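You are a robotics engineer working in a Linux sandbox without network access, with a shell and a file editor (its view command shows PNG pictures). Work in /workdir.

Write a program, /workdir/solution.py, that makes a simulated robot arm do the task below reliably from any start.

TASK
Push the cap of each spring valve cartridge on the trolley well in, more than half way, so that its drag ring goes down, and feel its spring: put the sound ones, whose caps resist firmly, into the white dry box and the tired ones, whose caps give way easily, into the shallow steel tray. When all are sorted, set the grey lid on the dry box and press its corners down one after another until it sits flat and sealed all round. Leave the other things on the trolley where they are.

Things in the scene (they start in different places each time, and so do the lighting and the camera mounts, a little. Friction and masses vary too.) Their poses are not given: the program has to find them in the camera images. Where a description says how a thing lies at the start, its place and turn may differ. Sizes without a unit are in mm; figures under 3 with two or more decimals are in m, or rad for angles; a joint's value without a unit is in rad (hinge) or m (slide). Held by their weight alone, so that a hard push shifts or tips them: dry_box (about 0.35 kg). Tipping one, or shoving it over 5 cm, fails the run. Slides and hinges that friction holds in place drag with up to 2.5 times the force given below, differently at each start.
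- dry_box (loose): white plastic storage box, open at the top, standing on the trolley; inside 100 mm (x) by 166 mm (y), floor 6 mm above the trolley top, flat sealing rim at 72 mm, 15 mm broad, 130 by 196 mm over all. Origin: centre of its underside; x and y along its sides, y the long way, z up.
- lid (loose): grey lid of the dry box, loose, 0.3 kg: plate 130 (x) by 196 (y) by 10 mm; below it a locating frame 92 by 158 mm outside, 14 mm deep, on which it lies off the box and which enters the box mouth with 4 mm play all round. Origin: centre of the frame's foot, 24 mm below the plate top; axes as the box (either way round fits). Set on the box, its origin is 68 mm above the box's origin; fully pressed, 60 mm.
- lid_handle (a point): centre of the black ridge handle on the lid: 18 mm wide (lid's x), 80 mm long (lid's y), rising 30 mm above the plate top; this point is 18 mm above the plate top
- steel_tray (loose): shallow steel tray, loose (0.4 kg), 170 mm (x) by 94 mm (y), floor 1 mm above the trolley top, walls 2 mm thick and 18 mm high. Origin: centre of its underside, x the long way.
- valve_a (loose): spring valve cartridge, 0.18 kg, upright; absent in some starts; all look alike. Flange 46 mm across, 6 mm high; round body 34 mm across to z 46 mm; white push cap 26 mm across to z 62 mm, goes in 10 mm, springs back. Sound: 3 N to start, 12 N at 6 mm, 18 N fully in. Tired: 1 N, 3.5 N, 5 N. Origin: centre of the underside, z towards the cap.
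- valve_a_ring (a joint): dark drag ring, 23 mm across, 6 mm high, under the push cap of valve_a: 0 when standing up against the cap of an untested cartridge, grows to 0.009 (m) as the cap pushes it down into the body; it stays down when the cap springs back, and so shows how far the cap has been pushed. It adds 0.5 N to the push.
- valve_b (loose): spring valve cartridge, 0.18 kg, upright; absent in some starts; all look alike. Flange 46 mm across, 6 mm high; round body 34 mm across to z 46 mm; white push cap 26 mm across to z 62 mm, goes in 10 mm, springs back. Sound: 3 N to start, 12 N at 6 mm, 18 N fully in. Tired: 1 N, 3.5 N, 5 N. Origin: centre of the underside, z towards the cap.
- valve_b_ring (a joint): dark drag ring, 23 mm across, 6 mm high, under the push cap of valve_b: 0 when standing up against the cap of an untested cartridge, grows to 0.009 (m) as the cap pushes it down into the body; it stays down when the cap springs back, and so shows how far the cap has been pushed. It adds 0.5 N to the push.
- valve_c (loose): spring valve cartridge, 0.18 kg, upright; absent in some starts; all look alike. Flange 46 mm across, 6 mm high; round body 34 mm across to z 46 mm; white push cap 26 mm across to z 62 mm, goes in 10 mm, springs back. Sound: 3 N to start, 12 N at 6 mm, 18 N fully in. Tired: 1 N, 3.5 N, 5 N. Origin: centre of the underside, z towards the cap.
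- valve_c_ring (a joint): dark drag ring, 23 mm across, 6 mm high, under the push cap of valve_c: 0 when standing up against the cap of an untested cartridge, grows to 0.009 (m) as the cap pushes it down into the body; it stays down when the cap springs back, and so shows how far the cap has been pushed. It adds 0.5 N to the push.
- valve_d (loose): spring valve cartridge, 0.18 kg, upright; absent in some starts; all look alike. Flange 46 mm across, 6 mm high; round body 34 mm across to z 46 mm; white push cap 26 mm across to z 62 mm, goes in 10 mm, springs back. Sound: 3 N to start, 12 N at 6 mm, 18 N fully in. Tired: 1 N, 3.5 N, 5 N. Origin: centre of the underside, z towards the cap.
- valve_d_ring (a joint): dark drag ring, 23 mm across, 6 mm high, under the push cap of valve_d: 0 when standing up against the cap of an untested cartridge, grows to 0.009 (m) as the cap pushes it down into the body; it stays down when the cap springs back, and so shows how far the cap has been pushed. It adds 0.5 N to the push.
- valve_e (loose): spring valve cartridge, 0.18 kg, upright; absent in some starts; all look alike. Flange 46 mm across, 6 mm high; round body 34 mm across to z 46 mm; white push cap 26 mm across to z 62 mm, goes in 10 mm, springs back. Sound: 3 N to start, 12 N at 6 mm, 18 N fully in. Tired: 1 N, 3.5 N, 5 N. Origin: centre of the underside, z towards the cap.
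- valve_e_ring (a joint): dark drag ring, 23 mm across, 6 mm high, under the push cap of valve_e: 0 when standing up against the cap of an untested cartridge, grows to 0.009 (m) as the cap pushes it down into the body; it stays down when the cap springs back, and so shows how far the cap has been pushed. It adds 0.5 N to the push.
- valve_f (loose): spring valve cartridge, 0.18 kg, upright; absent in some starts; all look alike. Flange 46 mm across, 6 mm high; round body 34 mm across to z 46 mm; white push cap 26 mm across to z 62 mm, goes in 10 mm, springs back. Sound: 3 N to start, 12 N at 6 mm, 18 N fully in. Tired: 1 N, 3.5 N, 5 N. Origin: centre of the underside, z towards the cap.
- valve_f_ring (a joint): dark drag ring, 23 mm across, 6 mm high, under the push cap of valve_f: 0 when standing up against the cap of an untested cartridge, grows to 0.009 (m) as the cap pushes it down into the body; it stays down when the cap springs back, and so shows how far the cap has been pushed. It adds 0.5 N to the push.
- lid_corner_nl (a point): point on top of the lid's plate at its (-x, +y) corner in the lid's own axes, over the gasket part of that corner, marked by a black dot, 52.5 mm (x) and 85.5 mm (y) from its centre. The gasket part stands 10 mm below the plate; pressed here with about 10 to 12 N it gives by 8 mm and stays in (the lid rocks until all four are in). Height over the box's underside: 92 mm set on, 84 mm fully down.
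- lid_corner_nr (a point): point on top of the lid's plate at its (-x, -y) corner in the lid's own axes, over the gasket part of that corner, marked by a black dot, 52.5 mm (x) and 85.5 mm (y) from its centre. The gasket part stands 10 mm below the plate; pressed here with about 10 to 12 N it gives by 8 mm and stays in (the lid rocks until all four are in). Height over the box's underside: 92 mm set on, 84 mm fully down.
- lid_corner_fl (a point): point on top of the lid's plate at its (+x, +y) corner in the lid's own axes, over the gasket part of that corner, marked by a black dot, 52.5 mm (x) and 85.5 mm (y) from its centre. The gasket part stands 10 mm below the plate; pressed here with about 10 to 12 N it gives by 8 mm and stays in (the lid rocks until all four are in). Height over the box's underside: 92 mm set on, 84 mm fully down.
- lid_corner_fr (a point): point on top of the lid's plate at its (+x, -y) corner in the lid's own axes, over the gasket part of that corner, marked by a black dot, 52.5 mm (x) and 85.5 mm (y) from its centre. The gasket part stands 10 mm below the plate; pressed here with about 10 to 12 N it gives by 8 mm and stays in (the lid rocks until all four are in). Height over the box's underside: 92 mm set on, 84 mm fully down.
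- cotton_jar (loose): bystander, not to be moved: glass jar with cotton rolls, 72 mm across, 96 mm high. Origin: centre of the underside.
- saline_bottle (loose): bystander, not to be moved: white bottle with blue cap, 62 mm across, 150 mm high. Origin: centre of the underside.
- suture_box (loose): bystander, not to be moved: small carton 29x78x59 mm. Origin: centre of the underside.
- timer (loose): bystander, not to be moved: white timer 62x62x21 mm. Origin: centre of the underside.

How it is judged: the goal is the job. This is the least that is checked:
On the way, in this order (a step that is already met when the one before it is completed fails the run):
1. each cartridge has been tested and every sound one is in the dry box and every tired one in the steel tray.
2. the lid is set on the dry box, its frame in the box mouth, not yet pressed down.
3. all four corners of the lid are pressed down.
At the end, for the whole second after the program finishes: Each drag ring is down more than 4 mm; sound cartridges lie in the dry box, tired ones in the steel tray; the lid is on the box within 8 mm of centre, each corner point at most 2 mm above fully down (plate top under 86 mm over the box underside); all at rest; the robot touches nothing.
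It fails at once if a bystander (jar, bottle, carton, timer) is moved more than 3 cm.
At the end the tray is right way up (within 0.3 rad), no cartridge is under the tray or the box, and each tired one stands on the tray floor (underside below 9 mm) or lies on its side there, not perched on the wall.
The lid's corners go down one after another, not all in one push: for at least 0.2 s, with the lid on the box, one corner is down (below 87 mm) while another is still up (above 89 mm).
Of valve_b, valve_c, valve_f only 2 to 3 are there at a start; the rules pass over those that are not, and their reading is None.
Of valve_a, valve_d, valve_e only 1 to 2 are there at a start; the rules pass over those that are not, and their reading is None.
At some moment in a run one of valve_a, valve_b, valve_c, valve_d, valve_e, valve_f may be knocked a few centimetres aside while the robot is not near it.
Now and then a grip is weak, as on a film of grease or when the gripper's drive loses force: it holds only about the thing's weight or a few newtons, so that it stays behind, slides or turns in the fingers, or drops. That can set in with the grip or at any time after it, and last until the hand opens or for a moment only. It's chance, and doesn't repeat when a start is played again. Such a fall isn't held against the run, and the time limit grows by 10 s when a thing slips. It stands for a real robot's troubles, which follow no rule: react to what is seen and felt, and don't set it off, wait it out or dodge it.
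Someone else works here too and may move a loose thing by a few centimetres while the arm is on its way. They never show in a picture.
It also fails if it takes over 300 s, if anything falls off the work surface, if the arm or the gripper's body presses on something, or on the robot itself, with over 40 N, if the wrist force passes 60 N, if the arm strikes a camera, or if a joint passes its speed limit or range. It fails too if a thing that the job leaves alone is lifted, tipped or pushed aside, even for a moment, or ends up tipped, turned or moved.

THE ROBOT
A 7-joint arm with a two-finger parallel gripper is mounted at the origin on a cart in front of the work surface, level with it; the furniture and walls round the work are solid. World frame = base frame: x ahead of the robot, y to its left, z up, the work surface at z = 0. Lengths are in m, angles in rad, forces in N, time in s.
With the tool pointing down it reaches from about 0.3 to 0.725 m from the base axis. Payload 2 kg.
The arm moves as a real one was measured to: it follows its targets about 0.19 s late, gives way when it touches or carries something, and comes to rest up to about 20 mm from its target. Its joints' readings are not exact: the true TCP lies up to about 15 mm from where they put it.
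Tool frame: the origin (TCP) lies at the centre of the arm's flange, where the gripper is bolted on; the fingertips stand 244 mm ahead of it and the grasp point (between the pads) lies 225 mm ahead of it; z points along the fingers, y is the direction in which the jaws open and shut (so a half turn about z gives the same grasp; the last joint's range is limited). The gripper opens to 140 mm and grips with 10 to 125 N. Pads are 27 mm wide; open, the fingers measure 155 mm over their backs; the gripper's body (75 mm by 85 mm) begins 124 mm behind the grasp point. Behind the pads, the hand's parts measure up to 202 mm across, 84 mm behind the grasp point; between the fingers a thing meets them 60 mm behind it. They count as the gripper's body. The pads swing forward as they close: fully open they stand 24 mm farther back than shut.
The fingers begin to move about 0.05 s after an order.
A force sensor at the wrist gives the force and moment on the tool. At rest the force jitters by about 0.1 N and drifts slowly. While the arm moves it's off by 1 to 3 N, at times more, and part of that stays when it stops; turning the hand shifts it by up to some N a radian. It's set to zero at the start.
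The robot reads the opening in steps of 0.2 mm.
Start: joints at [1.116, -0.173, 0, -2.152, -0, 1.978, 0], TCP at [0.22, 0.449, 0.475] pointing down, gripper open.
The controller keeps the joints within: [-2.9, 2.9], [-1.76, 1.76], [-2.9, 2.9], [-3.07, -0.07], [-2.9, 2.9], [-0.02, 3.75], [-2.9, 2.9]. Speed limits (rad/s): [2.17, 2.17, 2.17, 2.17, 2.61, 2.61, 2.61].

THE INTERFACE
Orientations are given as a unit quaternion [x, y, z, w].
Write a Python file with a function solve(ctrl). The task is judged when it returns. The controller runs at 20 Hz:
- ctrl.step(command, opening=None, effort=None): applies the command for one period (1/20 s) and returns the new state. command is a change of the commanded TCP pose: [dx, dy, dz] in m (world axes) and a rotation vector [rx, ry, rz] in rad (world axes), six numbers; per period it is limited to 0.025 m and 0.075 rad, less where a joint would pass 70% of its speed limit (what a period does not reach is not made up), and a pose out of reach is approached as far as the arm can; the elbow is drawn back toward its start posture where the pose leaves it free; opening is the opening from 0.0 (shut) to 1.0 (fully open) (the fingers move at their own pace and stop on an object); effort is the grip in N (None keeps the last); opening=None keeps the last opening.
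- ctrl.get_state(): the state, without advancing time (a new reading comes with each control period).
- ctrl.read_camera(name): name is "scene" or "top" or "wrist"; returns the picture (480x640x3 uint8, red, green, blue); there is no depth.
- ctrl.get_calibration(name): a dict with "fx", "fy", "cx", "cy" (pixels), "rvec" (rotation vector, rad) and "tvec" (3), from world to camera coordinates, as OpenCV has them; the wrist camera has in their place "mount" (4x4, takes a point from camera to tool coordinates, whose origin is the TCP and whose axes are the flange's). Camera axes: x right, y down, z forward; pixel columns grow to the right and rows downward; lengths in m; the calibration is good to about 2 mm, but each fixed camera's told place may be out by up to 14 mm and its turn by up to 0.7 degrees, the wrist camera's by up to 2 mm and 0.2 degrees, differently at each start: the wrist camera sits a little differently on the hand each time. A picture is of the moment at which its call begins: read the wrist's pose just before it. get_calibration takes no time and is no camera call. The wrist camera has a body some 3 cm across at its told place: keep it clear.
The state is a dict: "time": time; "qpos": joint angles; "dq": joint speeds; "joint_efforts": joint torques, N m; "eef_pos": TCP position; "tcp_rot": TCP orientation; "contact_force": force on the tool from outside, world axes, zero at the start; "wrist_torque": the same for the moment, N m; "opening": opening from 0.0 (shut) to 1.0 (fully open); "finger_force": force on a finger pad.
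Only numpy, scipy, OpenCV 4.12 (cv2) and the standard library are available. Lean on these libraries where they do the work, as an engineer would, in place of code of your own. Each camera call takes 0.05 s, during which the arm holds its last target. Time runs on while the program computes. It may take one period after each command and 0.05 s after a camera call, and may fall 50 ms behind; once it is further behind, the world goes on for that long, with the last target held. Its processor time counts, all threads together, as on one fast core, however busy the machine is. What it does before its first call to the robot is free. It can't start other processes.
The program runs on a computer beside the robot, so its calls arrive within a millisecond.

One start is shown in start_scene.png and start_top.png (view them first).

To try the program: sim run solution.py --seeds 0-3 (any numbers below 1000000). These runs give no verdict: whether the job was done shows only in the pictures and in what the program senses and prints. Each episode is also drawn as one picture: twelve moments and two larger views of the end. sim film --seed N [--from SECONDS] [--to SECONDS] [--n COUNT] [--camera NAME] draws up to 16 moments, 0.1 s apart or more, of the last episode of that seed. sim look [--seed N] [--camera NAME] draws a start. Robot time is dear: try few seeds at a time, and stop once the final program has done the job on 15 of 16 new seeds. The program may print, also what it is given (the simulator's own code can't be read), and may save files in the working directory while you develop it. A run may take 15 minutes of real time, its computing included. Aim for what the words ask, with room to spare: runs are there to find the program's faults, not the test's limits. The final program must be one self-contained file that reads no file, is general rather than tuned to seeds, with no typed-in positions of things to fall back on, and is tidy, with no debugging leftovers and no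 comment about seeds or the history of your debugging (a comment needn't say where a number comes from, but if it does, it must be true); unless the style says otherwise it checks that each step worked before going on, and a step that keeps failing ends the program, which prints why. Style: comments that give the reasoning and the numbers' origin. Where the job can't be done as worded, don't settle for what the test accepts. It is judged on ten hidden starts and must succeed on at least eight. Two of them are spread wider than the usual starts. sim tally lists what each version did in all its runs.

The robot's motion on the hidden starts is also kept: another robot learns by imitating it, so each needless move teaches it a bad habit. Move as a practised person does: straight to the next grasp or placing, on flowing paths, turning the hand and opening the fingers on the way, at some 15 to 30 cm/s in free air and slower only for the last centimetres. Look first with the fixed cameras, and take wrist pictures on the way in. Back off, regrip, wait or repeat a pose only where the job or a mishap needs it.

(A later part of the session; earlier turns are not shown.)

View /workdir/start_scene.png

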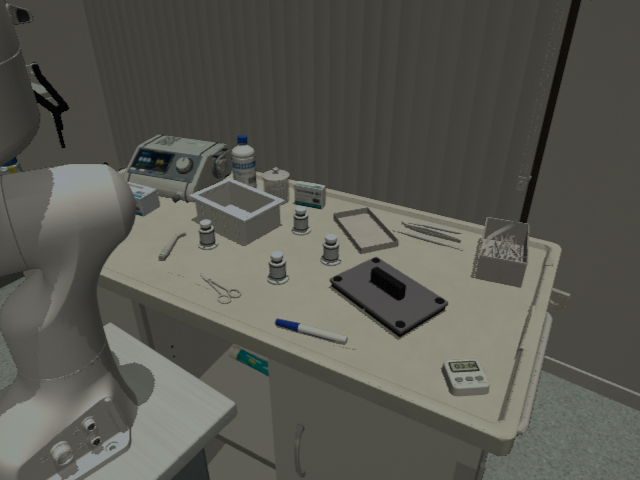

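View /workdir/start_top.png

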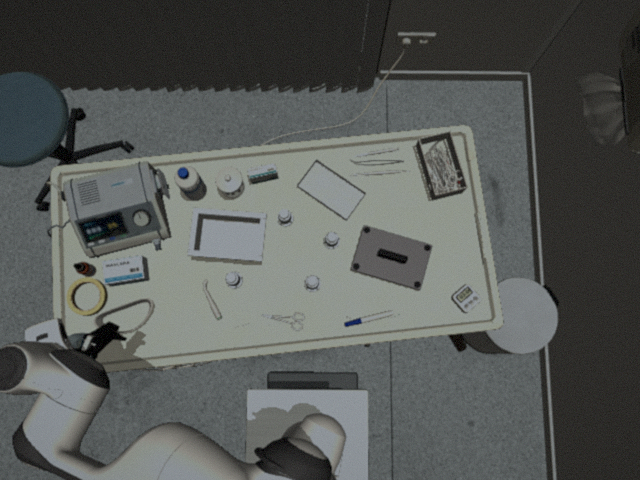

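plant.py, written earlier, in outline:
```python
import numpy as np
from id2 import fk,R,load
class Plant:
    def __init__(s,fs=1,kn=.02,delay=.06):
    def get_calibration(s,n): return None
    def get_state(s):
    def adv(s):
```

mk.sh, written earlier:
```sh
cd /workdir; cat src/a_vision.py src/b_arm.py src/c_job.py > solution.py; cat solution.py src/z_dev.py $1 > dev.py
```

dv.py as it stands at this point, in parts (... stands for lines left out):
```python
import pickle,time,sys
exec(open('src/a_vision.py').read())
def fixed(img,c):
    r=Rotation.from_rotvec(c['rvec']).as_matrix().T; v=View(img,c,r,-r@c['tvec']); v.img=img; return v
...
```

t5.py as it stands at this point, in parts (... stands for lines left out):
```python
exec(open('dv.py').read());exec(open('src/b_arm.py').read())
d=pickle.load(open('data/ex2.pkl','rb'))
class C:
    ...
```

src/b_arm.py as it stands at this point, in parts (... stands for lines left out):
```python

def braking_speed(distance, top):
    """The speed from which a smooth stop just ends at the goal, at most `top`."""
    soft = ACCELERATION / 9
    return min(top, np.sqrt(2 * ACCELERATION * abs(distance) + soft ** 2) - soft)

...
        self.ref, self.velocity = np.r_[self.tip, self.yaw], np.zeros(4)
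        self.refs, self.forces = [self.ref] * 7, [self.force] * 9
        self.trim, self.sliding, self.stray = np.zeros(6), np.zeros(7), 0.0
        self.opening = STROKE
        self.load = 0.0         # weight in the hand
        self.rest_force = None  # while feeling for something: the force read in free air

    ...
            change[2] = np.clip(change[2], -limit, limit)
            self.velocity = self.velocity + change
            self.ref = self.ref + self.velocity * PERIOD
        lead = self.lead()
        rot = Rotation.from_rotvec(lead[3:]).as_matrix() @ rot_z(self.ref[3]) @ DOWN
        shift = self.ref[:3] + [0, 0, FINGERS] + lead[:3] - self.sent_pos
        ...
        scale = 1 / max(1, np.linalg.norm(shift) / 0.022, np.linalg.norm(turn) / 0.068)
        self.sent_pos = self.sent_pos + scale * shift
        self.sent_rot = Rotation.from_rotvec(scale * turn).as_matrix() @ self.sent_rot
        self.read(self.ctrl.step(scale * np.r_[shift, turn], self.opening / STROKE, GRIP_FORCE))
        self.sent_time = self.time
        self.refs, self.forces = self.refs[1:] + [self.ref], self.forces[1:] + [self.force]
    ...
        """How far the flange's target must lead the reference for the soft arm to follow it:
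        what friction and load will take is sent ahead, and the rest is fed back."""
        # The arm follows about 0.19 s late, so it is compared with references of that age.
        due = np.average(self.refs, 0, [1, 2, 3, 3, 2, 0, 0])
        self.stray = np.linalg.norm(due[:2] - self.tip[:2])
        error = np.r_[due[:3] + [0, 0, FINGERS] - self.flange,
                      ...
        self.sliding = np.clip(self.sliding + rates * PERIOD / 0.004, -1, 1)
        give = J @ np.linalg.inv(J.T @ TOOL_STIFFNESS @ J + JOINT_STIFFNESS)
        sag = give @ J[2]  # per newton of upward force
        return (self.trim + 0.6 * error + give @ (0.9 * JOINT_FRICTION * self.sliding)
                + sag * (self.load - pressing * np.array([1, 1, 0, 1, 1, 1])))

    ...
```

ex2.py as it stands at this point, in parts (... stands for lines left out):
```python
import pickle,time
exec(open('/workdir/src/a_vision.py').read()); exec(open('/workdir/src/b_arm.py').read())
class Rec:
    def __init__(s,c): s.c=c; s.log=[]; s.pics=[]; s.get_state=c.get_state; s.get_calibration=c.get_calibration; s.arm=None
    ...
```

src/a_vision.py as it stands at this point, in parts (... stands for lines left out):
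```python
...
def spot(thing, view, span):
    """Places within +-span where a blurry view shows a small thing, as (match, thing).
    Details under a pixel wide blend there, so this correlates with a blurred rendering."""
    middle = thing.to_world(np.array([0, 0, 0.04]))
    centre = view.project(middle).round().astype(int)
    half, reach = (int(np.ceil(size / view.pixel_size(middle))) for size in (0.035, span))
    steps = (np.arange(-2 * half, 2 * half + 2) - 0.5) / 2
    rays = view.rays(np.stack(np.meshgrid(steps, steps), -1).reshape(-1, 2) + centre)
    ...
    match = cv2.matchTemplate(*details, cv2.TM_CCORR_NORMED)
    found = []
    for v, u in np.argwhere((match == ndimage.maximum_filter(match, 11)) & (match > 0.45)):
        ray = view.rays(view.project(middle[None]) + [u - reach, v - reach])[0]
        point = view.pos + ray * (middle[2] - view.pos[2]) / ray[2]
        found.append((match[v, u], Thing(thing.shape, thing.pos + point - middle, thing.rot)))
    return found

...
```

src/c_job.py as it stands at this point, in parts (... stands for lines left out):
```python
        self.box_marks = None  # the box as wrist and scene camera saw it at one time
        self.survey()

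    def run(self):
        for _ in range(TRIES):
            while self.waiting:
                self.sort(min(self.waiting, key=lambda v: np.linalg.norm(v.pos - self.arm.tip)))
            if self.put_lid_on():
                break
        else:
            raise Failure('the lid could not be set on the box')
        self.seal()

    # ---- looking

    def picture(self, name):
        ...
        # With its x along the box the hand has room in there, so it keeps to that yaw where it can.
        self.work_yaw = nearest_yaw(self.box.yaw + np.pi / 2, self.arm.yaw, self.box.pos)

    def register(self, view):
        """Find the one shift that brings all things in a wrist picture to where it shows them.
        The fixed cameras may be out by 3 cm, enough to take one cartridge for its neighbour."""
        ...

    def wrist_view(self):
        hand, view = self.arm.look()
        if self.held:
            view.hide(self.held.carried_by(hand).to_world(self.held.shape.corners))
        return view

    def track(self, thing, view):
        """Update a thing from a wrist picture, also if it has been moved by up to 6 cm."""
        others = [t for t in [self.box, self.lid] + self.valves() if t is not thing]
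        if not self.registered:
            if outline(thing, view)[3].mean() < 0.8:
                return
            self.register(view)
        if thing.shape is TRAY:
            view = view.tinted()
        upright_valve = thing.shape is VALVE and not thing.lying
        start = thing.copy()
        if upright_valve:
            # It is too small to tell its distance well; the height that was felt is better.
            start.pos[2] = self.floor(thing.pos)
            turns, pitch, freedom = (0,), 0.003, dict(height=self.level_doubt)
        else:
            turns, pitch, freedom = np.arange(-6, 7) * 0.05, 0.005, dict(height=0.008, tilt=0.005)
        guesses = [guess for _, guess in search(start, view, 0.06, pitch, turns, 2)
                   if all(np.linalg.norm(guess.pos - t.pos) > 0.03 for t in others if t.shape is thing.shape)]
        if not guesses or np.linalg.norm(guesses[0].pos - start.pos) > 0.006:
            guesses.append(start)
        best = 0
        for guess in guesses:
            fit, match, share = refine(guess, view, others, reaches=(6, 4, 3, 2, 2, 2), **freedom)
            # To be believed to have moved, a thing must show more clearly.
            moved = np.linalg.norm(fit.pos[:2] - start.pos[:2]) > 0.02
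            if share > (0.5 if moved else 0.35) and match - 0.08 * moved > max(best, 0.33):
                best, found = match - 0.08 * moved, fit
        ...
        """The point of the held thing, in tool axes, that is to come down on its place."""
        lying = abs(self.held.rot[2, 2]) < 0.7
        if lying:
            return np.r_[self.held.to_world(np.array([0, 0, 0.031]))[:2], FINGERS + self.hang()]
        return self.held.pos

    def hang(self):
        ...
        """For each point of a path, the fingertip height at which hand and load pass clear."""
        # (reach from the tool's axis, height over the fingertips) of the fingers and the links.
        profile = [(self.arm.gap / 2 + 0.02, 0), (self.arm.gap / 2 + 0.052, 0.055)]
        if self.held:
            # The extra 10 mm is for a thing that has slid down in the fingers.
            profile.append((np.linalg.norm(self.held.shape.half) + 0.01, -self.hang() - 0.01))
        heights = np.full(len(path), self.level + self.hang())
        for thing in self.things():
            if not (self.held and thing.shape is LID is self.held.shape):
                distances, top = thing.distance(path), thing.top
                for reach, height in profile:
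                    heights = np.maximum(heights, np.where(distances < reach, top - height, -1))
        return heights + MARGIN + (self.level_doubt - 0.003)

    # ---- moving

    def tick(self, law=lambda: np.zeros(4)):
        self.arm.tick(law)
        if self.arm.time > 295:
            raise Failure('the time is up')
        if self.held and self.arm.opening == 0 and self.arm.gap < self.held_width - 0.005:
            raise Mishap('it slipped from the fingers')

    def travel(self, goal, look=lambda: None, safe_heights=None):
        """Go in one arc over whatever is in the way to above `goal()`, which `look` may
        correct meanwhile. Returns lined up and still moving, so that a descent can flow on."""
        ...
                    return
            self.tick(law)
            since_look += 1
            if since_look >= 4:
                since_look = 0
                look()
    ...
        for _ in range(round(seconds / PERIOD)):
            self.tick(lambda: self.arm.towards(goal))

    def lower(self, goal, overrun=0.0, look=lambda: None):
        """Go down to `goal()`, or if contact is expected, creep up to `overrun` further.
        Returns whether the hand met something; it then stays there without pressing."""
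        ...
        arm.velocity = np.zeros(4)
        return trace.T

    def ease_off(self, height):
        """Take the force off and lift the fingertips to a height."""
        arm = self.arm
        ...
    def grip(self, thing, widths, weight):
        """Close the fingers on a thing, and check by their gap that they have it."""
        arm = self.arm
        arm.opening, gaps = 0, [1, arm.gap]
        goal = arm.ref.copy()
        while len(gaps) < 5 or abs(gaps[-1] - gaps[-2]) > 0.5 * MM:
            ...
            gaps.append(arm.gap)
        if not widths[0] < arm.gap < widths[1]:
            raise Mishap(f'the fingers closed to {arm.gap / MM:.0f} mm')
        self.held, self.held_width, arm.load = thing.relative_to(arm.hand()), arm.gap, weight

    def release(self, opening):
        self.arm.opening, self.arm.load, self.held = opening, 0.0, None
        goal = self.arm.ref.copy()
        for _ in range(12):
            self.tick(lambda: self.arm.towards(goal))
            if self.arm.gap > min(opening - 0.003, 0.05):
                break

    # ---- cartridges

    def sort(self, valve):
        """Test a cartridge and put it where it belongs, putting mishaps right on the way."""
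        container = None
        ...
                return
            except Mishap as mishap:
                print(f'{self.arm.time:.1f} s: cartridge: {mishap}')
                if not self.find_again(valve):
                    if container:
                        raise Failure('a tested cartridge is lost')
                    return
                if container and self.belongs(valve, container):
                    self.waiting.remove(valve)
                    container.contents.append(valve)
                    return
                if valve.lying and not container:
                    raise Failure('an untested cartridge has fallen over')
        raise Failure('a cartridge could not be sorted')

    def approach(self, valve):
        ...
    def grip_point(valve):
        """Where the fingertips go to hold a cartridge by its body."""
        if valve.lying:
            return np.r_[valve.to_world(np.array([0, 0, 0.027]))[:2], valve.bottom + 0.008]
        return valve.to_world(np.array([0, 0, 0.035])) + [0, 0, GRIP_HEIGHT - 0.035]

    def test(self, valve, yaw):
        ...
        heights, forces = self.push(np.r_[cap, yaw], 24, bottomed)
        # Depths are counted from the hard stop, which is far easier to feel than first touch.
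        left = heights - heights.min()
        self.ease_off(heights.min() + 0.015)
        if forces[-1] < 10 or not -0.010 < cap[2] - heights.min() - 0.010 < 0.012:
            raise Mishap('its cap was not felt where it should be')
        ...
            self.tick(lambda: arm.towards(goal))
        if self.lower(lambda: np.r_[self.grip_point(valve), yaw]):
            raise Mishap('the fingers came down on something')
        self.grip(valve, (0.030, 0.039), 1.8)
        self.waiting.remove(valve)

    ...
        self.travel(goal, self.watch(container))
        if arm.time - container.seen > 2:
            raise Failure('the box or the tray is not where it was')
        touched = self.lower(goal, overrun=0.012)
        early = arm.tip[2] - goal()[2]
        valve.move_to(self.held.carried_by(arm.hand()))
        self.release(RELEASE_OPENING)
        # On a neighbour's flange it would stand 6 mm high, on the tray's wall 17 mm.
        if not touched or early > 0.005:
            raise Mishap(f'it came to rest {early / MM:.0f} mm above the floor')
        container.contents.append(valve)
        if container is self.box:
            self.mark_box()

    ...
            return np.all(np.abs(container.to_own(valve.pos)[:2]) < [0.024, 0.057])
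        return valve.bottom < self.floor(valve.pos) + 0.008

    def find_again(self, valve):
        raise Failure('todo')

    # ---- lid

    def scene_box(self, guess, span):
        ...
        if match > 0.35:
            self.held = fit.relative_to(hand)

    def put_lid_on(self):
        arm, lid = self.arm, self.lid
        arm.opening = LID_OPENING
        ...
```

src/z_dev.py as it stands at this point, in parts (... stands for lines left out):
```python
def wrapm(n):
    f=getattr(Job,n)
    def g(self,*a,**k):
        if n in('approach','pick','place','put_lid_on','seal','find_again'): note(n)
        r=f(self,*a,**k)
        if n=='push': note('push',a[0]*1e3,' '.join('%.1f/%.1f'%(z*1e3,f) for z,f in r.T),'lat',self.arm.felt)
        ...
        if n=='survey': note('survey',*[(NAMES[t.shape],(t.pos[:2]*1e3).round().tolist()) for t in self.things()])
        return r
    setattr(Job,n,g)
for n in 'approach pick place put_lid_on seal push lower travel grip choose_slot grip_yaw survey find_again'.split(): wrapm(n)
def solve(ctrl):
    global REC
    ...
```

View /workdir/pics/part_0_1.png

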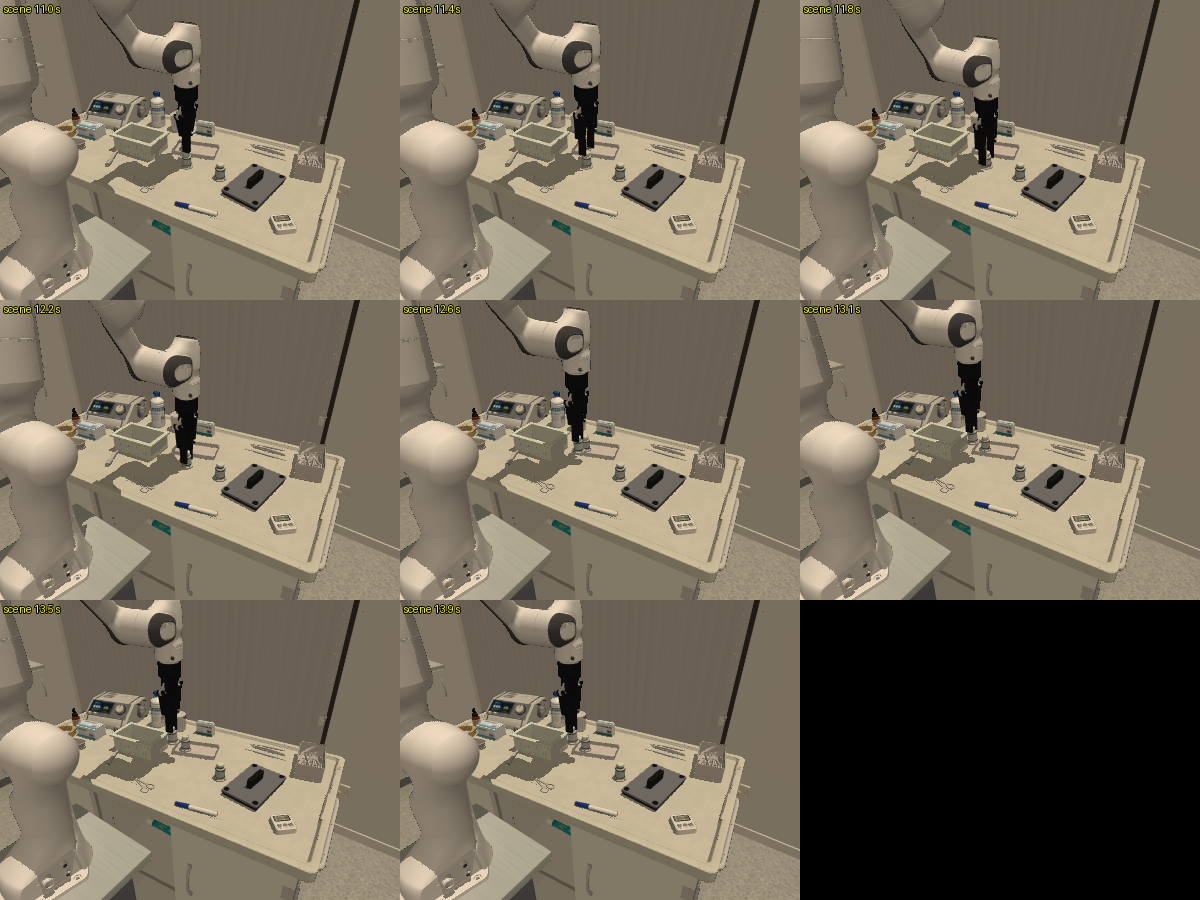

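```bash
cd /workdir; cat > tune2.py <<'E'
exec(open('src/a_vision.py').read())
src=open('src/b_arm.py').read()
src=src.replace("[1, 2, 3, 3, 2, 0, 0]","P['w']").replace("0.6 * error","P['kp']*error").replace("lead = self.lead()","self.acc=getattr(self,'acc',0)*.5+.5*change[:3]/PERIOD;lead = self.lead();lead[:3]+=self.acc*[P['ka'],P['ka'],P['kz']]").replace("ACCELERATION / 9","ACCELERATION / P['soft']").replace("0.9 * JOINT","P['ff']*JOINT").replace("/ 0.004,","/P['dl'],")
exec(src)
P=dict(w=[1,2,3,3,2,0,0],kp=.6,ka=0,kz=0,soft=9,ff=.9,dl=.004)
from plant import Plant
from multiprocessing import Pool
np.set_printoptions(precision=1,suppress=True,linewidth=200)
def run(a):
    p,fs,seed=a;P.update(p);c=Plant(fs,.04,.1);arm=Arm(c);rng=np.random.default_rng(seed);E=[]
    def go(g,vz=SPEED,pics=False,tol=.002):
        i=0
        while np.abs(g-arm.ref)[:3].max()>tol or abs(g-arm.ref)[3]>.02:
            arm.tick(lambda:arm.towards(g,vertical=vz));i+=1
            if pics and i%5==0:c.adv()
    def hold(g,n):
        o=[]
        for i in range(n): arm.tick(lambda:arm.towards(g));o.append(arm.tip-g[:3])
        return np.array(o)
    for k in range(6):
        g=np.r_[rng.uniform(.42,.66),rng.uniform(-.25,.25),.10,1.57+rng.uniform(-.4,.4)]
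        go(g,pics=True);a=np.linalg.norm(hold(g,4)[-1,:2]);g=g-[0,0,.05,0];go(g,.16,tol=.003);o=hold(g,9)
        E.append((a,np.linalg.norm(o[3,:2]),np.linalg.norm(o[-1,:2]),abs(o[3,2]),min(o[:,2].min(),0)))
        go(g+[0,0,.06,0],tol=.02)
    return np.array(E)
def ev(p):
    m=np.sqrt((np.vstack(pool.map(run,[(p,fs,i) for i,fs in enumerate((.8,1,1,1.2))]))**2).mean(0))*1e3
    return (m*[1,1,1,.5,.7]).sum(),m
if __name__=='__main__':
    pool=Pool(4);best=dict(P);bs,m=ev(best);print(bs,m)
    opts=dict(w=[[1,2,3,2,1,0,0],[2,2,3,2,1,0,0],[1,3,3,2,0,0,0],[1,2,3,3,2,1,0],[1,2,3,3,1,0,0]],kz=[.002,.004,.007],ka=[.002,.004,.007],kp=[.3,.45,.8],soft=[7,12],ff=[.75,1.05],dl=[.002,.007])
    for rnd in range(2):
      for k,vs in opts.items():
        for v in vs:
            s,m=ev(dict(best,**{k:v}))
            if s<bs-.08:bs=s;best[k]=v;print(k,v,'%.2f'%s,m,flush=True)
    print(best)
E
OMP_NUM_THREADS=1 python3 tune2.py
```

```text
7.9105562177020206 [2.1 1.2 1.1 2.8 3.1]
w [1, 2, 3, 2, 1, 0, 0] 6.84 [2.3 1.1 0.9 1.8 2.3]
w [2, 2, 3, 2, 1, 0, 0] 6.22 [2.6 1.1 0.8 1.2 1.6]
w [1, 3, 3, 2, 0, 0, 0] 5.87 [2.6 1.  0.7 0.9 1.5]
kz 0.002 5.28 [2.6 1.  0.6 1.1 0.8]
soft 7 4.95 [2.7 0.8 0.5 1.4 0.2]
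w [1, 2, 3, 2, 1, 0, 0] 4.59 [2.4 0.8 0.6 0.8 0.4]
{'w': [1, 2, 3, 2, 1, 0, 0], 'kp': 0.6, 'ka': 0, 'kz': 0.002, 'soft': 7, 'ff': 0.9, 'dl': 0.004}
```

```bash
cd /workdir; cat > ed.py <<'E'
class Ed:
    def __init__(s,f): s.f='/workdir/src/'+f; s.s=open(s.f).read()
    def __call__(s,a,b):
        assert s.s.count(a)==1,(s.s.count(a),a)
        s.s=s.s.replace(a,b)
    def between(s,a,b,new):
        i=s.s.index(a); j=s.s.index(b,i); s.s=s.s[:i]+new+s.s[j:]
    def save(s): open(s.f,'w').write(s.s)
E
python3 - <<'E'
from ed import Ed
e=Ed('b_arm.py')
e("[1, 2, 3, 3, 2, 0, 0]","[1, 2, 3, 2, 1, 0, 0]"); e("ACCELERATION / 9","ACCELERATION / 7")
e("        lead = self.lead()\n","        lead = self.lead()\n        lead[2] += 0.002 * change[2] / PERIOD  # or its inertia would carry it past the end of a descent\n")
e("self.opening = STROKE\n","self.opening, self.effort = STROKE, GRIP_FORCE\n"); e("self.opening / STROKE, GRIP_FORCE","self.opening / STROKE, self.effort")
e.save()
e=Ed('a_vision.py')
e.s+='''

def find_fallen(poses, view, centre, span, others):
    """Search round a place for a thing that may have come to rest in any of the poses, at any
    yaw. Returns the best (match, thing), or (0, None)."""
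    shape = poses[0].shape
    small = shape is VALVE
    # Seen from close by, the edges that show change with the place: search tile by tile.
    tiles = round(span / 0.06) if small else 1
    steps = (2 * np.arange(tiles) + 1 - tiles) * span / tiles
    found = []
    for pose in poses:
        turns = (0,) if small and not pose.lying else np.arange(30) * np.pi / (15 if small else 30)
        for x, y in itertools.product(steps, steps):
            start = Thing(shape, pose.pos + [centre[0] + x, centre[1] + y, 0], pose.rot)
            if outline(start, view)[3].any():
                found += search(start, view, span / tiles, 0.004 if small else 0.007, turns, 2)
    best = (0, None)
    for _, thing in sorted(found, key=lambda f: -f[0])[:14]:
        thing = search(thing, view, 0.004, 0.002, (-0.1, -0.05, 0, 0.05, 0.1))[0][1]
        for _ in range(1 if small else 3):
            thing, match, share = refine(thing, view, others, height=0.004 if small else 0.02,
                                         tilt=0.01 if small else 0.1, reaches=(8, 6, 4, 3, 2, 2))
        taken = any(np.linalg.norm(middle(thing) - middle(other)) < 0.03 for other in others if other.shape is shape)
        if share > 0.5 and match > best[0] and not taken:
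            best = match, thing
    return best


def middle(thing):
    """The point of a cartridge's axis where its body is gripped."""
    return thing.to_world(np.array([0, 0, 0.03]))
'''
e("middle = thing.to_world(np.array([0, 0, 0.04]))\n    centre = view.project(middle).round().astype(int)","core = middle(thing)\n    centre = view.project(core).round().astype(int)")
e("view.pixel_size(middle)","view.pixel_size(core)");e("view.project(middle[None])","view.project(core[None])");e("(middle[2] - view","(core[2] - view");e("point - middle,","point - core,")
e.save()

e=Ed('c_job.py')
e.between("    def run(self):","    # ---- looking",'''    def run(self):
        self.sort_all()
        self.look_for_more()
        self.sort_all()
        self.close_box()

''')
e('''    def register(self, view):''','''    def look_for_more(self):
        """Before the box is shut, check with the fixed cameras that no cartridge was missed."""
        found = find_valves(self.picture('top'), self.picture('scene'), [self.box, self.tray, self.lid])
        self.waiting = [valve for match, valve in found if match > max(self.least_match, 0.56)]
        for valve in self.waiting:
            valve.pos[2] = self.level

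    def register(self, view):''')
e.between("        upright_valve = thing.shape","        best = 0\n",'''        start = thing.copy()
        turns, pitch, freedom = np.arange(-6, 7) * 0.05, 0.005, dict(height=0.008, tilt=0.005)
        # Small or thin things tell their distance badly; the height that was felt is better.
        if thing.shape is TRAY:
            start.pos[2], freedom['height'] = self.level, 0.001
        elif thing.lying:
            pitch, freedom['height'] = 0.003, 0.001
        elif thing.shape is VALVE:
            start.pos[2] = self.floor(thing.pos)
            turns, pitch, freedom = (0,), 0.003, dict(height=self.level_doubt)
        peaks = [(match, guess) for match, guess in search(start, view, 0.06, pitch, turns, 3)
                 if all(np.linalg.norm(guess.pos - t.pos) > 0.03 for t in others if t.shape is thing.shape)]
        guesses = [guess for match, guess in peaks[:2] if match > 0.75 * peaks[0][0]]
        if not guesses or np.linalg.norm(guesses[0].pos - start.pos) > 0.008:
            guesses.append(start)
''')
e("        heights = np.full(len(path), self.level + self.hang())\n",'''        # A load goes straight up at first: if it stays behind, it is not dragged over.
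        heights = np.full(len(path), self.level + (self.hang() + 0.03 if self.held else 0))
''')
e.between("        if self.held and self.arm.opening == 0","    def travel",'''        if self.held:
            self.mind_grip()

    def mind_grip(self):
        """Notice a failing grip by the fingers' gap and force."""
        arm = self.arm
        if arm.gap < 0.011:
            raise Mishap('it slipped from the fingers')
        if arm.squeeze < 0.7 * GRIP_FORCE and not self.slipped:
            print(f'{arm.time:.1f} s: the grip is weak; gripping harder')
            arm.effort, self.slipped = 2 * GRIP_FORCE, True
        if self.held.shape is VALVE and arm.gap < self.held_width - 0.005:
            # The body has slid out and the fingers have caught the cap, 46 to 62 mm up.
            print(f'{arm.time:.1f} s: the cartridge now hangs by its cap')
            self.held.pos[2], self.held_width, self.slipped = FINGERS + 0.056, arm.gap, True

''')
e("if since_look >= 4:","if since_look >= 5:")
e.between("    def lower(","    def push(",'''    def lower(self, goal, overrun=0.0, aim=0.004):
        """Go down to `goal()`, or if contact is expected, creep up to `overrun` further. The last
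        12 mm wait until the hand is within `aim` of its line. Returns whether the hand met
        something; it then stays there without pressing."""
        arm = self.arm
        rest, arrived, patience = np.median(arm.forces, 0)[2], 0, 25
        while arrived < 4:
            target = goal()
            above = arm.ref[2] - target[2]
            creeping = overrun and arm.tip[2] - target[2] < 0.012
            # Braking and the sensor's error while moving read up to 4 N, hence two thresholds.
            if arm.force[2] - rest > (3.5 if creeping else 7):
                arm.ref, arm.velocity = np.r_[arm.ref[:2], arm.tip[2], arm.ref[3]], np.zeros(4)
                arm.refs = [arm.ref] * len(arm.refs)
                return True
            speed = max(0.04, braking_speed(max(above, 0), 0.18)) if overrun else 0.18
            depth = overrun
            if overrun and 0.008 < above < 0.016 and patience and np.linalg.norm(arm.tip[:2] - target[:2]) > aim:
                depth, patience = -0.010, patience - 1
            self.tick(lambda: arm.towards(target - [0, 0, depth, 0], vertical=speed))
            arrived += above + overrun < 0.004
        return False

''')
e.between("    def ease_off(","    def grip(",'''    def ease_off(self, height, until):
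        """Take the force off by making for a height; go on once the fingertips are at `until`."""
        arm = self.arm
        goal = np.r_[arm.ref[:2], height, arm.ref[3]]
        for _ in range(30):
            self.tick(lambda: arm.towards(goal))
            if arm.felt[2] < 3:
                arm.rest_force = None
            if arm.tip[2] > until and arm.ref[2] > until:
                break
        arm.rest_force = None

''')
e("arm.opening, gaps = 0, [1, arm.gap]","arm.opening, arm.effort, gaps = 0, GRIP_FORCE, [1, arm.gap]")
e("arm.gap, weight\n","arm.gap, weight\n        self.slipped = False\n")
e("self.arm.opening, self.arm.load, self.held = opening, 0.0, None","self.arm.opening, self.arm.effort, self.arm.load, self.held = opening, GRIP_FORCE, 0.0, None")
e("            if self.arm.gap > min(opening - 0.003, 0.05):\n                break\n",'''            if self.arm.gap > opening - 0.006:
                break

    def find_again(self, thing, poses, opening):
        """After a mishap, let go and look for a thing with the wrist camera: first from where the
        hand is, then from higher up, then over the rest of the work. Returns whether it is found."""
        arm = self.arm
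        if self.held:
            thing.move_to(self.held.carried_by(arm.hand()))
        arm.ref, arm.velocity = np.r_[arm.tip[:2], max(arm.tip[2], arm.ref[2]), arm.ref[3]], np.zeros(4)
        self.release(opening)
        others = [t for t in [self.box] + self.valves() if t is not thing]
        stands = [(arm.tip, 0.13, 0.12), (arm.tip, 0.24, 0.24)]
        stands += [(t.pos, 0.24, 0.24) for t in (self.box, self.tray, self.lid)]
        for place, height, span in stands:
            self.travel(lambda: np.r_[place[:2], self.level + height, arm.ref[3]])
            arm.opening = 0.11  # out of the camera's way
            self.pause(0.3)
            match, found = find_fallen(poses, self.wrist_view(), arm.tip, span, others)
            if match > 0.38:
                thing.move_to(found)
                # It may still be rocking or rolling.
                for _ in range(20):
                    before = thing.pos
                    self.pause(0.1)
                    self.track(thing, self.wrist_view())
                    if np.linalg.norm(thing.pos[:2] - before[:2]) < 0.002:
                        break
                return True
        return False
''')
e('''    def sort(self, valve):''','''    def sort_all(self):
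        while self.waiting:
            self.sort(min(self.waiting, key=lambda valve: np.linalg.norm(valve.pos - self.arm.tip)))

    def sort(self, valve):''')
e('''                if not self.find_again(valve):
                    if container:
                        raise Failure('a tested cartridge is lost')
                    return
                if container and self.belongs(valve, container):
                    self.waiting.remove(valve)
                    container.contents.append(valve)
                    return
                if valve.lying and not container:
                    raise Failure('an untested cartridge has fallen over')
        raise''','''            # On its side it rests on the flange and the body's edge, tilted by atan(6 / 40).
            poses = [Thing(VALVE, [0, 0, self.level + 0.002]),
                     Thing(VALVE, [0, 0, self.level + 0.025], Rotation.from_euler('y', np.pi / 2 + 0.15).as_matrix())]
            found = self.find_again(valve, poses, RELEASE_OPENING)
            self.waiting = [other for other in self.waiting if other is not valve]
            if not found:
                if container:
                    raise Failure('a tested cartridge is lost')
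                return
            if container and self.belongs(valve, container):
                self.put_down_in(valve, container)
                return
            if valve.lying and not container:
                raise Failure('an untested cartridge has fallen over')
            self.waiting.append(valve)
        raise''')
e("return np.r_[valve.to_world(np.array([0, 0, 0.027]))[:2], valve.bottom + 0.008]","return np.r_[middle(valve)[:2], valve.bottom + 0.008]")
e("return valve.to_world(np.array([0, 0, 0.035])) + [0, 0, GRIP_HEIGHT - 0.035]","return valve.pos + [0, 0, GRIP_HEIGHT]")
e("self.ease_off(heights.min() + 0.015)","self.ease_off(heights.min() + 0.016, until=heights.min() + 0.005)")
e("self.grip(valve, (0.030, 0.039), 1.8)","self.grip(valve, (0.028, 0.036), 1.8)  # the pads give by 3 mm")
e("np.r_[self.held.to_world(np.array([0, 0, 0.031]))[:2], FINGERS + self.hang()]\n        return self.held.pos","np.r_[middle(self.held)[:2], self.held.top]\n        return np.r_[self.held.pos[:2], self.held.top]")
e("touched = self.lower(goal, overrun=0.012)","touched = self.lower(goal, overrun=0.03 if self.slipped else 0.014)")
e('''        if not touched or early > 0.005:
            raise Mishap(f'it came to rest {early / MM:.0f} mm above the floor')
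        container.contents.append(valve)
''','''        if self.slipped or not touched or early > 0.005:
            raise Mishap('the feel of setting it down leaves a doubt')
        self.put_down_in(valve, container)

    def put_down_in(self, valve, container):
        container.contents.append(valve)
''')
e.between("    def find_again(self, valve)","    # ---- lid","")
e.between("    def put_lid_on(self)","def solve",'''    def close_box(self):
        """Set the lid on and press it home, putting mishaps right on the way."""
        seated, box_in_doubt = False, False
        for _ in range(TRIES):
            try:
                if not seated:
                    self.pick_lid()
                    self.set_lid_on(box_in_doubt)
                box_in_doubt = True
                self.seal()
                return
            except Mishap as mishap:
                print(f'{self.arm.time:.1f} s: lid: {mishap}')
            # It may lie flat on trolley, tray or box, or lean on something with a side or an end.
            poses = [Thing(LID, [0, 0, self.level + z]) for z in (0, 0.02, 0.068)]
            for axis, angle in itertools.product('xy', (-0.4, -0.2, 0.2, 0.4)):
                pose = Thing(LID, [0, 0, 0], Rotation.from_euler(axis, angle).as_matrix())
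                poses.append(Thing(LID, [0, 0, self.level - pose.bottom], pose.rot))
            if not self.find_again(self.lid, poses, LID_OPENING):
                raise Failure('the lid is lost')
            seated = not box_in_doubt and self.lid_seated()
        raise Failure('the lid could not be sealed')

    def lid_seated(self):
        """Whether the lid's frame is in the box mouth: 4 mm of play, and 2 mm for measuring."""
        feet = self.box.to_own(self.lid.to_world(np.c_[np.sign(CORNERS) * [46, 79] * MM, np.zeros(4)]))
        return np.all(np.abs(feet[:, :2]) < [0.052, 0.085]) and abs(feet[:, 2].mean() - 0.066) < 0.012

    def pick_lid(self):
        arm, lid = self.arm, self.lid
        arm.opening = LID_OPENING
        yaw = nearest_yaw(lid.yaw + np.pi / 2, self.work_yaw, lid.pos)

        def handle():
            # Fingertips 7 mm above the plate.
            return np.r_[lid.to_world(np.array([0, 0, 0.031])), yaw + wrap(lid.yaw + np.pi / 2 - yaw, np.pi)]

        self.travel(handle, self.watch(lid))
        if arm.time - lid.seen > 0.7:
            raise Mishap('it is not where it was')
        if self.lower(handle):
            raise Mishap('the fingers came down on something')
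        self.grip(lid, (0.012, 0.021), 2.9)

    def set_lid_on(self, box_in_doubt):
        """The lid goes on with the hand turned as it was when it measured the box, so that
        the errors of camera mount and joint readings cancel."""
        arm, box = self.arm, self.box

        def seat():
            askew = Thing(LID, box.pos, DOWN @ self.held.rot).yaw
            return self.placing(box.to_world(np.array([0, 0, 0.068])),
                                self.work_yaw + wrap(box.yaw - askew - self.work_yaw, np.pi))

        if box_in_doubt:
            # Hold the lid aside, towards the robot, so that the wrist camera sees the box again.
            aside = np.r_[box.rot[:2, 0] * -0.14 * np.sign(box.rot[0, 0]), 0.03, 0]
            self.travel(lambda: seat() + aside)
            self.pause(0.3)
            for _ in range(2):
                self.track(box, self.wrist_view())
            self.mark_box()
        checks = itertools.cycle([self.check_held_lid, self.check_box])
        self.travel(seat, lambda: next(checks)())
        for _ in range(2):
            next(checks)()
            self.tick(lambda: arm.towards(seat() + [0, 0, 0.014, 0], vertical=0.1))
        self.lower(seat, overrun=0.03 if self.slipped else 0.012, aim=0.0012)
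        self.lid.move_to(self.held.carried_by(arm.hand()))
        self.release(LID_OPENING)

    def seal(self):
        """Press the corners down one by one, going round, and feel each reach its stop."""
        arm, lid = self.arm, self.lid
        plate = self.box.pos[2] + 0.092
        # A little inside the dots, so that the push stays over the box's foot.
        spots = np.c_[np.sign(CORNERS) * [51, 82], np.full(4, 24)] * MM

        def safe_heights(path):
            own = np.abs(lid.to_own(np.c_[path, np.full(len(path), plate)])[:, :2])
            over_handle = np.all(own < [arm.gap / 2 + 0.025, 0.062], 1)
            # While the lid rocks, a corner may stand 8 mm higher than when it was set on.
            return plate + np.where(over_handle, 0.030 + MARGIN, 0.016)

        def look():
            if arm.opening:
                self.track(lid, self.wrist_view())
                if not self.lid_seated():
                    raise Mishap('its frame is not in the box mouth')
                if arm.tip[2] > plate + 0.032:
                    arm.opening = 0

        def done(heights, forces):
            loaded = heights[forces > 6]
            return len(loaded) and loaded[0] - heights[-1] > 0.004 and bottomed(heights, forces)

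        def press(i):
            self.travel(lambda: np.r_[lid.to_world(spots[i]), arm.ref[3]], look, safe_heights)
            # A gasket part takes up to 2.5 times 12 N, and the fingertips have 4/5 of the lever.
            heights, _ = self.push(np.r_[lid.to_world(spots[i])[:2], plate, arm.ref[3]], 45, done)
            self.ease_off(plate + 0.016, until=heights.min())
            return heights.min()

        first = np.argmin(lid.to_world(spots) @ [1, -0.1, 0])
        order = np.roll(np.arange(4), -first)
        stops = {i: press(i) for i in order}
        print(np.array(list(stops.values())) * 1e3, plate * 1e3)
        self.move(np.r_[arm.ref[:2], plate + 0.05, arm.ref[3]])
        self.pause(0.2)


''')
e.save()
E
sed -i "s/'approach pick place put_lid_on seal/'approach pick place pick_lid set_lid_on seal/; s/'put_lid_on','seal'/'pick_lid','set_lid_on','seal'/" src/z_dev.py
cat >> src/z_dev.py <<'E'
_fv=find_valves
def find_valves(*a):
    r=_fv(*a); note('valves',[(round(float(m),2),(v.pos[:2]*1e3).round().tolist()) for m,v in r]); return r
E
sh mk.sh; sim run dev.py --seeds 1; cat data/n_e10ce.txt | cut -c1-620 | grep -v "fit valve"
```

```text
seed 1: ran (52.91 s, 1.26 s of it while the program computed)
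  peaks (forces smoothed over 0.04 s; joint_speed as a share of its limit): {'wrist_N': 45.92, 'joint_speed': 0.52}; upsets: ['valve_b knocked at 50.9 s']
  printed:
    4.5 s: 3.4 N half way in: tired
    11.3 s: 11.4 N half way in: sound
    12.4 s: cartridge: the fingers closed to 1 mm
    22.6 s: 11.7 N half way in: sound
    23.7 s: cartridge: the fingers closed to 0 mm
    [101.8  93.3  92.6  71.8] 98.21303543534623
    tag e10ce
seed 1 drawn, picture: /workdir/pics/film_29_1.png
1 run
0.69 valves [(0.72, [501.0, -116.0]), (0.7, [493.0, 22.0]), (0.67, [619.0, 187.0])]
0.85 survey ('box', [489.0, 247.0]) ('tray', [598.0, 62.0]) ('lid', [521.0, -236.0]) ('bottle', [694.0, 339.0]) ('jar', [711.0, 236.0]) ('jar', [710.0, 348.0]) ('carton', [675.0, -357.0]) ('carton', [736.0, 111.0]) ('valve', [501.0, -116.0]) ('valve', [493.0, 22.0]) ('valve', [619.0, 187.0])
0.85 approach
0.85 grip_yaw 0.9169389993642745
2.30 grip_yaw 0.9169389993642745
3.20 travel None err [-7.2  3.7 71.4  3. ]
4.05 push [645.  163.8  63.7 916.9] 97.1/0.0 90.1/-1.2 87.6/-0.1 85.2/0.0 82.5/0.6 79.5/0.6 76.1/-0.4 72.6/-0.5 69.4/1.9 67.2/2.8 65.6/3.4 64.4/4.3 63.2/5.0 61.8/19.0 61.8/13.7 61.6/16.7 61.6/17.9 61.5/18.8 lat [-2.8  0.  18.8]
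4.55 pick
5.30 lower False err [-2.5  0.5 -0.3  1.2]
5.50 grip gap 31.2 [ -0.5   2.  266.5]
5.50 place
5.50 choose_slot (array([44.,  0.,  1.]), np.float64(-1.0000004943907912))
5.70    fit tray pic 6 wrist [617.7  43.6  10.6] yaw 1.915 [-0.7 -1.8] m 0.48 sh 0.67 tip [643.6 165.3  32.3]
5.70    fit tray pic 6 wrist [627.7  35.2   9.5] yaw 1.904 [0. 0.] m -0.02 sh 0.52 tip [643.6 165.3  32.3]
6.00    fit tray pic 7 wrist [621.7  31.7  11.5] yaw 1.911 [-2.8 -2.5] m 0.70 sh 0.65 tip [644.1 164.   66.3]
6.00    fit tray pic 7 wrist [603.3  83.   10.6] yaw 1.914 [-0.5 -0.9] m 0.50 sh 0.71 tip [644.1 164.   66.3]
6.00    fit tray pic 7 wrist [617.3  44.   10.7] yaw 1.914 [-0.8 -3.2] m 0.48 sh 0.74 tip [644.1 164.   66.3]
6.30    fit tray pic 8 wrist [621.4  31.6  12. ] yaw 1.909 [-4.4 -3.1] m 0.73 sh 0.81 tip [637.3 150.9 129.9]
6.60    fit tray pic 9 wrist [621.7  31.3  10. ] yaw 1.911 [-4.7 -3.5] m 0.46 sh 0.84 tip [623.6 105.1 137.6]
6.90    fit tray pic 10 wrist [622.2  30.6  10.6] yaw 1.900 [-6.  -3.5] m 0.82 sh 0.73 tip [609.7  79.2 116.5]
6.95 travel None err [-0.9  4.  68.5 10.6]
7.70 lower True err [-1.4  0.6 -2.   1.6]
7.80 approach
7.80 grip_yaw 1.7023371627617228
9.80 travel None err [-2.1  0.9 51.4 -2.4]
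10.90 push [ 516.1   -2.6   72.3 1702.3] 85.7/0.0 84.2/0.0 83.5/-0.1 82.6/-0.1 81.3/-0.2 79.7/0.3 78.1/-0.2 76.7/0.5 75.1/0.5 73.1/0.1 70.9/-0.0 68.6/4.2 67.2/6.1 66.6/7.8 66.2/8.3 65.7/9.0 64.9/10.0 63.7/11.7 62.3/13.9 60.8/15.6 59.6/18.6 59.5/22.7 59.4/24.5 lat [-3.3 -0.1 24.5]
11.30 pick
12.00 lower False err [17.7  1.6 22.2  4. ]
12.40 find_again
14.65 travel None err [-4.2 -0.1 -4.2  0.1]
15.36 approach
15.36 grip_yaw 1.7023371627617228
15.61 travel None err [ 5.1  0.5 94.3 -1.1]
15.61 pick
16.41 lower False err [-1.7 -1.   0.3 -1.5]
16.61 grip gap 31.0 [  0.3   0.7 268.7]
16.61 place
16.61 choose_slot (array([  0., -52.,   6.]), np.float64(1.5707963267948966))
17.31    fit box pic 21 wrist [474.7 212.1  13.4] yaw 0.117 [-0.3  1.8] m 0.00 sh 0.00 tip [520.1  24.3 114.1]
17.31    fit box pic 21 wrist [504.1 220.    7.4] yaw 0.182 [-0. -0.] m 0.00 sh 0.00 tip [520.1  24.3 114.1]
17.31    fit box pic 21 wrist [519.1 220.    7.4] yaw 0.132 [-0. -0.] m 0.00 sh 0.00 tip [520.1  24.3 114.1]
17.61    fit box pic 22 wrist [516.3 223.7   4.4] yaw 0.132 [-0.5  0.9] m 0.94 sh 0.13 tip [516.7  99.3 142.5]
17.91    fit box pic 23 wrist [531.5 225.6   7.2] yaw 0.154 [-0.1  1.6] m 0.38 sh 0.41 tip [521.7 150.4 136.4]
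17.91    fit box pic 23 wrist [513.  222.4   8. ] yaw 0.135 [-2.   3.6] m 0.66 sh 0.39 tip [521.7 150.4 136.4]
17.91    fit box pic 23 wrist [522.1 223.    8.4] yaw 0.122 [-0.1 -0.1] m 0.13 sh 0.40 tip [521.7 150.4 136.4]
18.11 travel None err [ 3.5 -7.2 91.  -3.2]
19.06 lower True err [-0.7 -0.6 -0.1 -0.1]
19.21    fit box pic 24 scene [517.7 220.6   0. ] yaw 0.135 [ 0. -0.] m 0.38 sh 0.64 tip [519.3 170.   38.8]
19.21    fit box pic 24 scene [517.2 220.5   0. ] yaw 0.123 [ 0. -0.] m 0.40 sh 0.65 tip [519.3 170.   38.8]
19.21 approach
19.21 grip_yaw 1.7023371627617228
21.16 travel None err [-0.8  8.6 55.9 -1.3]
22.21 push [ 521.8 -141.9   70.1 1702.3] 88.0/0.0 87.1/0.1 86.3/0.3 85.2/0.8 83.5/0.6 81.3/0.9 78.7/0.6 76.2/0.0 73.7/0.7 71.0/0.7 68.4/5.3 66.9/7.5 66.4/8.7 66.0/9.1 65.6/10.2 64.8/11.0 63.7/12.3 62.4/13.9 61.0/16.0 59.9/20.8 59.8/23.3 59.7/25.0 lat [-3.8  1.1 25. ]
22.61 pick
23.31 lower False err [16.7  1.6 22.5  0.6]
23.71 find_again
25.96 travel None err [-4.   0.4 -4.3 -0.1]
26.64 approach
26.64 grip_yaw 1.7023371627617228
26.94 travel None err [ 8.   2.9 87.3 -2.2]
26.94 pick
27.69 lower False err [-1.6 -0.5 -0.  -1.3]
27.89 grip gap 31.0 [  0.7   0.6 267.6]
27.89 place
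27.89 choose_slot (array([ 0., 50.,  6.]), np.float64(1.5669704450222566))
29.34    fit box pic 31 wrist [570.5 193.2   7.1] yaw 0.333 [-1.9  1.3] m 0.27 sh 0.44 tip [506.   78.9 143.9]
29.34    fit box pic 31 wrist [517.8 183.7   2.3] yaw 0.105 [-3.2  3.2] m 0.45 sh 0.32 tip [506.   78.9 143.9]
29.34    fit box pic 31 wrist [515.4 218.6  14. ] yaw 0.118 [-4.5  3.5] m 0.89 sh 0.17 tip [506.   78.9 143.9]
29.64    fit box pic 32 wrist [513.1 223.6   5.4] yaw 0.120 [-4.1  2.6] m 0.75 sh 0.45 tip [505.4 157.9 147.6]
29.94    fit box pic 33 wrist [513.5 225.2   5.8] yaw 0.116 [-13.6   1.4] m 0.83 sh 0.63 tip [503.6 229.3 141.9]
29.94    fit box pic 33 wrist [517.9 187.8   6.3] yaw 0.116 [-14.3   1.8] m 0.51 sh 0.74 tip [503.6 229.3 141.9]
30.24    fit box pic 34 wrist [513.4 225.3   6.2] yaw 0.117 [-20.1   4.3] m 0.84 sh 0.71 tip [504.6 262.8 131.8]
30.24    fit box pic 34 wrist [516.8 197.6   6.6] yaw 0.117 [-20.3   1.1] m 0.71 sh 0.71 tip [504.6 262.8 131.8]
30.29 travel None err [-1.3 -7.  92.3  1.7]
31.14 lower True err [-0.9 -1.8  3.5 -0.1]
31.29    fit box pic 35 scene [517.  220.1   0. ] yaw 0.154 [ 0. -0.] m 0.49 sh 0.72 tip [507.7 273.3  39.2]
31.29    fit box pic 35 scene [515.1 219.4   0. ] yaw 0.175 [0. 0.] m 0.53 sh 0.72 tip [507.7 273.3  39.2]
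31.39 valves []
31.39 pick_lid
33.34    fit lid pic 38 wrist [ 539.1 -266.1   11.3] yaw 1.474 [0.2 3. ] m 0.85 sh 0.52 tip [535.  -77.3  92.8]
33.34    fit lid pic 38 wrist [ 550.1 -261.4   11.2] yaw 1.506 [-0.  -0.1] m 0.11 sh 0.55 tip [535.  -77.3  92.8]
33.64    fit lid pic 39 wrist [ 539.2 -267.6    7.3] yaw 1.479 [-6.6  2. ] m 0.68 sh 0.79 tip [ 538.5 -154.1   96.4]
33.94    fit lid pic 40 wrist [ 538.9 -268.8    5.4] yaw 1.478 [-8.3  2.3] m 0.86 sh 0.71 tip [ 538.  -229.5   95.5]
34.24    fit lid pic 41 wrist [ 538.8 -269.2    4.5] yaw 1.481 [-11.9   7.4] m 0.88 sh 0.67 tip [ 538.8 -258.7   80.4]
34.29 travel None err [ 0.6  5.  40.8 13.3]
34.94 lower False err [ 0.2 -0.   0.7 -0.6]
35.19 grip gap 16.0 [ -0.5   0.5 274.8]
35.19 set_lid_on
35.39    fit lid pic 42 wrist [ 539.  -270.1    5.1] yaw 1.482 [-18.9  13.2] m 0.85 sh 0.55 tip [ 539.  -268.2   35.5]
35.94    fit lid pic 43 wrist [ 543.  -242.8   99.2] yaw 1.591 [-24.4  10.8] m 0.80 sh 0.55 tip [ 542.5 -240.9  129.7]
36.49    fit lid pic 44 wrist [532.4 -89.  121.6] yaw 2.112 [-17.6  -3.6] m 0.85 sh 0.55 tip [531.3 -87.8 152. ]
36.79    fit box pic 45 scene [518.4 220.4   0. ] yaw 0.139 [ 0. -0.] m 0.72 sh 0.96 tip [524.5 -16.2 157. ]
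36.79    fit box pic 45 scene [518.5 220.5   0. ] yaw 0.132 [ 0. -0.] m 0.72 sh 0.96 tip [524.5 -16.2 157. ]
37.09    fit lid pic 46 wrist [519.8  67.2 124. ] yaw 2.679 [-20.6  -8.3] m 0.82 sh 0.56 tip [517.9  67.7 154.4]
37.39    fit box pic 47 scene [518.9 220.3   0. ] yaw 0.165 [ 0. -0.] m 0.08 sh 0.65 tip [514.3 145.6 156.9]
37.39    fit box pic 47 scene [494.1 161.7   0. ] yaw -0.166 [0. 0.] m 0.22 sh 0.84 tip [514.3 145.6 156.9]
37.69    fit lid pic 48 wrist [515.3 207.  117.2] yaw -3.140 [-13.9 -21.9] m 0.82 sh 0.56 tip [513.4 206.5 147.7]
37.89 travel None err [ -2.1  -6.3  33.3 -20.2]
37.94    fit box pic 49 scene [519.1 219.    0. ] yaw 0.155 [ 0. -0.] m 0.12 sh 0.79 tip [511.4 219.9 139.9]
37.94    fit box pic 49 scene [496.4 215.1   0. ] yaw 0.097 [ 0. -0.] m 0.37 sh 0.82 tip [511.4 219.9 139.9]
38.04    fit lid pic 50 wrist [514.2 222.5 107.7] yaw -3.071 [ -6.9 -19.9] m 0.80 sh 0.56 tip [512.6 222.  138.2]
38.99 lower True err [-0.8  0.   0.7  0.8]
39.14 seal
39.34    fit lid pic 51 wrist [491.9 221.7  76. ] yaw -3.098 [-12.1 -17.5] m 0.70 sh 0.65 tip [491.4 220.6 105.9]
39.64    fit lid pic 52 wrist [492.  221.1  75.4] yaw -3.098 [-14.7 -15. ] m 0.73 sh 0.68 tip [491.8 222.3 135.4]
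40.34 travel None err [ 2.  -5.1 25.8  0.2]
41.79 push [ 437.1  300.4   98.2 1609.5] 125.6/0.0 122.1/0.1 119.4/-0.2 117.0/-0.2 114.9/-0.4 112.7/-0.3 110.5/0.1 108.1/0.0 105.5/-0.2 103.1/29.2 103.4/7.5 103.1/12.5 103.0/13.1 103.1/13.2 103.0/15.5 102.9/17.6 102.8/20.9 102.8/22.5 102.7/24.7 102.6/26.9 102.5/29.5 102.4/31.6 102.4/34.0 102.3/36.1 102.2/38.3 102.1/39.5 102.0/40.8 101.9/42.3 101.9/43.5 101.8/45.1 lat [-3.  -1.5 45.1]
43.59 travel None err [-2.1 -0.5 14.8  0.1]
44.79 push [ 539.   304.8   98.2 1609.5] 116.2/0.0 116.4/0.6 116.3/0.6 115.8/0.7 114.7/0.8 113.1/1.0 110.9/1.6 108.1/1.7 104.8/1.4 101.2/5.9 99.7/10.1 99.7/10.5 99.6/11.6 99.4/11.9 99.1/12.1 98.3/13.2 97.1/13.9 95.5/14.7 93.8/29.3 93.8/23.7 93.7/24.8 93.6/26.2 93.5/27.2 93.4/28.4 93.3/30.6 lat [-0.8 -0.3 30.6]
46.44 travel None err [-2.6  8.2 23.3  0. ]
47.54 push [ 546.1  141.    98.2 1609.5] 122.3/0.0 121.0/0.5 119.7/0.2 118.2/0.3 116.2/0.0 113.9/0.2 111.3/0.4 108.5/0.2 105.4/0.0 103.1/10.9 103.3/7.2 103.3/8.4 103.0/12.2 102.8/12.9 102.7/14.5 102.6/16.5 102.4/18.2 102.3/20.2 102.1/21.9 101.6/6.8 97.4/18.2 93.1/20.7 92.6/29.9 lat [-6.3 -0.8 29.9]
49.09 travel None err [ 0.1 -0.3 19.7  0.8]
50.09 push [ 444.2  136.6   98.2 1609.5] 117.1/0.0 116.7/0.4 116.3/0.5 115.5/0.7 114.0/0.6 112.0/0.2 109.5/0.2 106.7/5.8 104.4/4.1 102.5/11.6 101.9/13.7 102.0/15.6 101.8/16.1 101.4/17.6 100.6/18.7 99.5/19.6 97.6/17.7 94.4/14.0 89.0/7.8 81.3/2.3 71.8/2.7 lat [-4.1 -0.3  2.7]
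```

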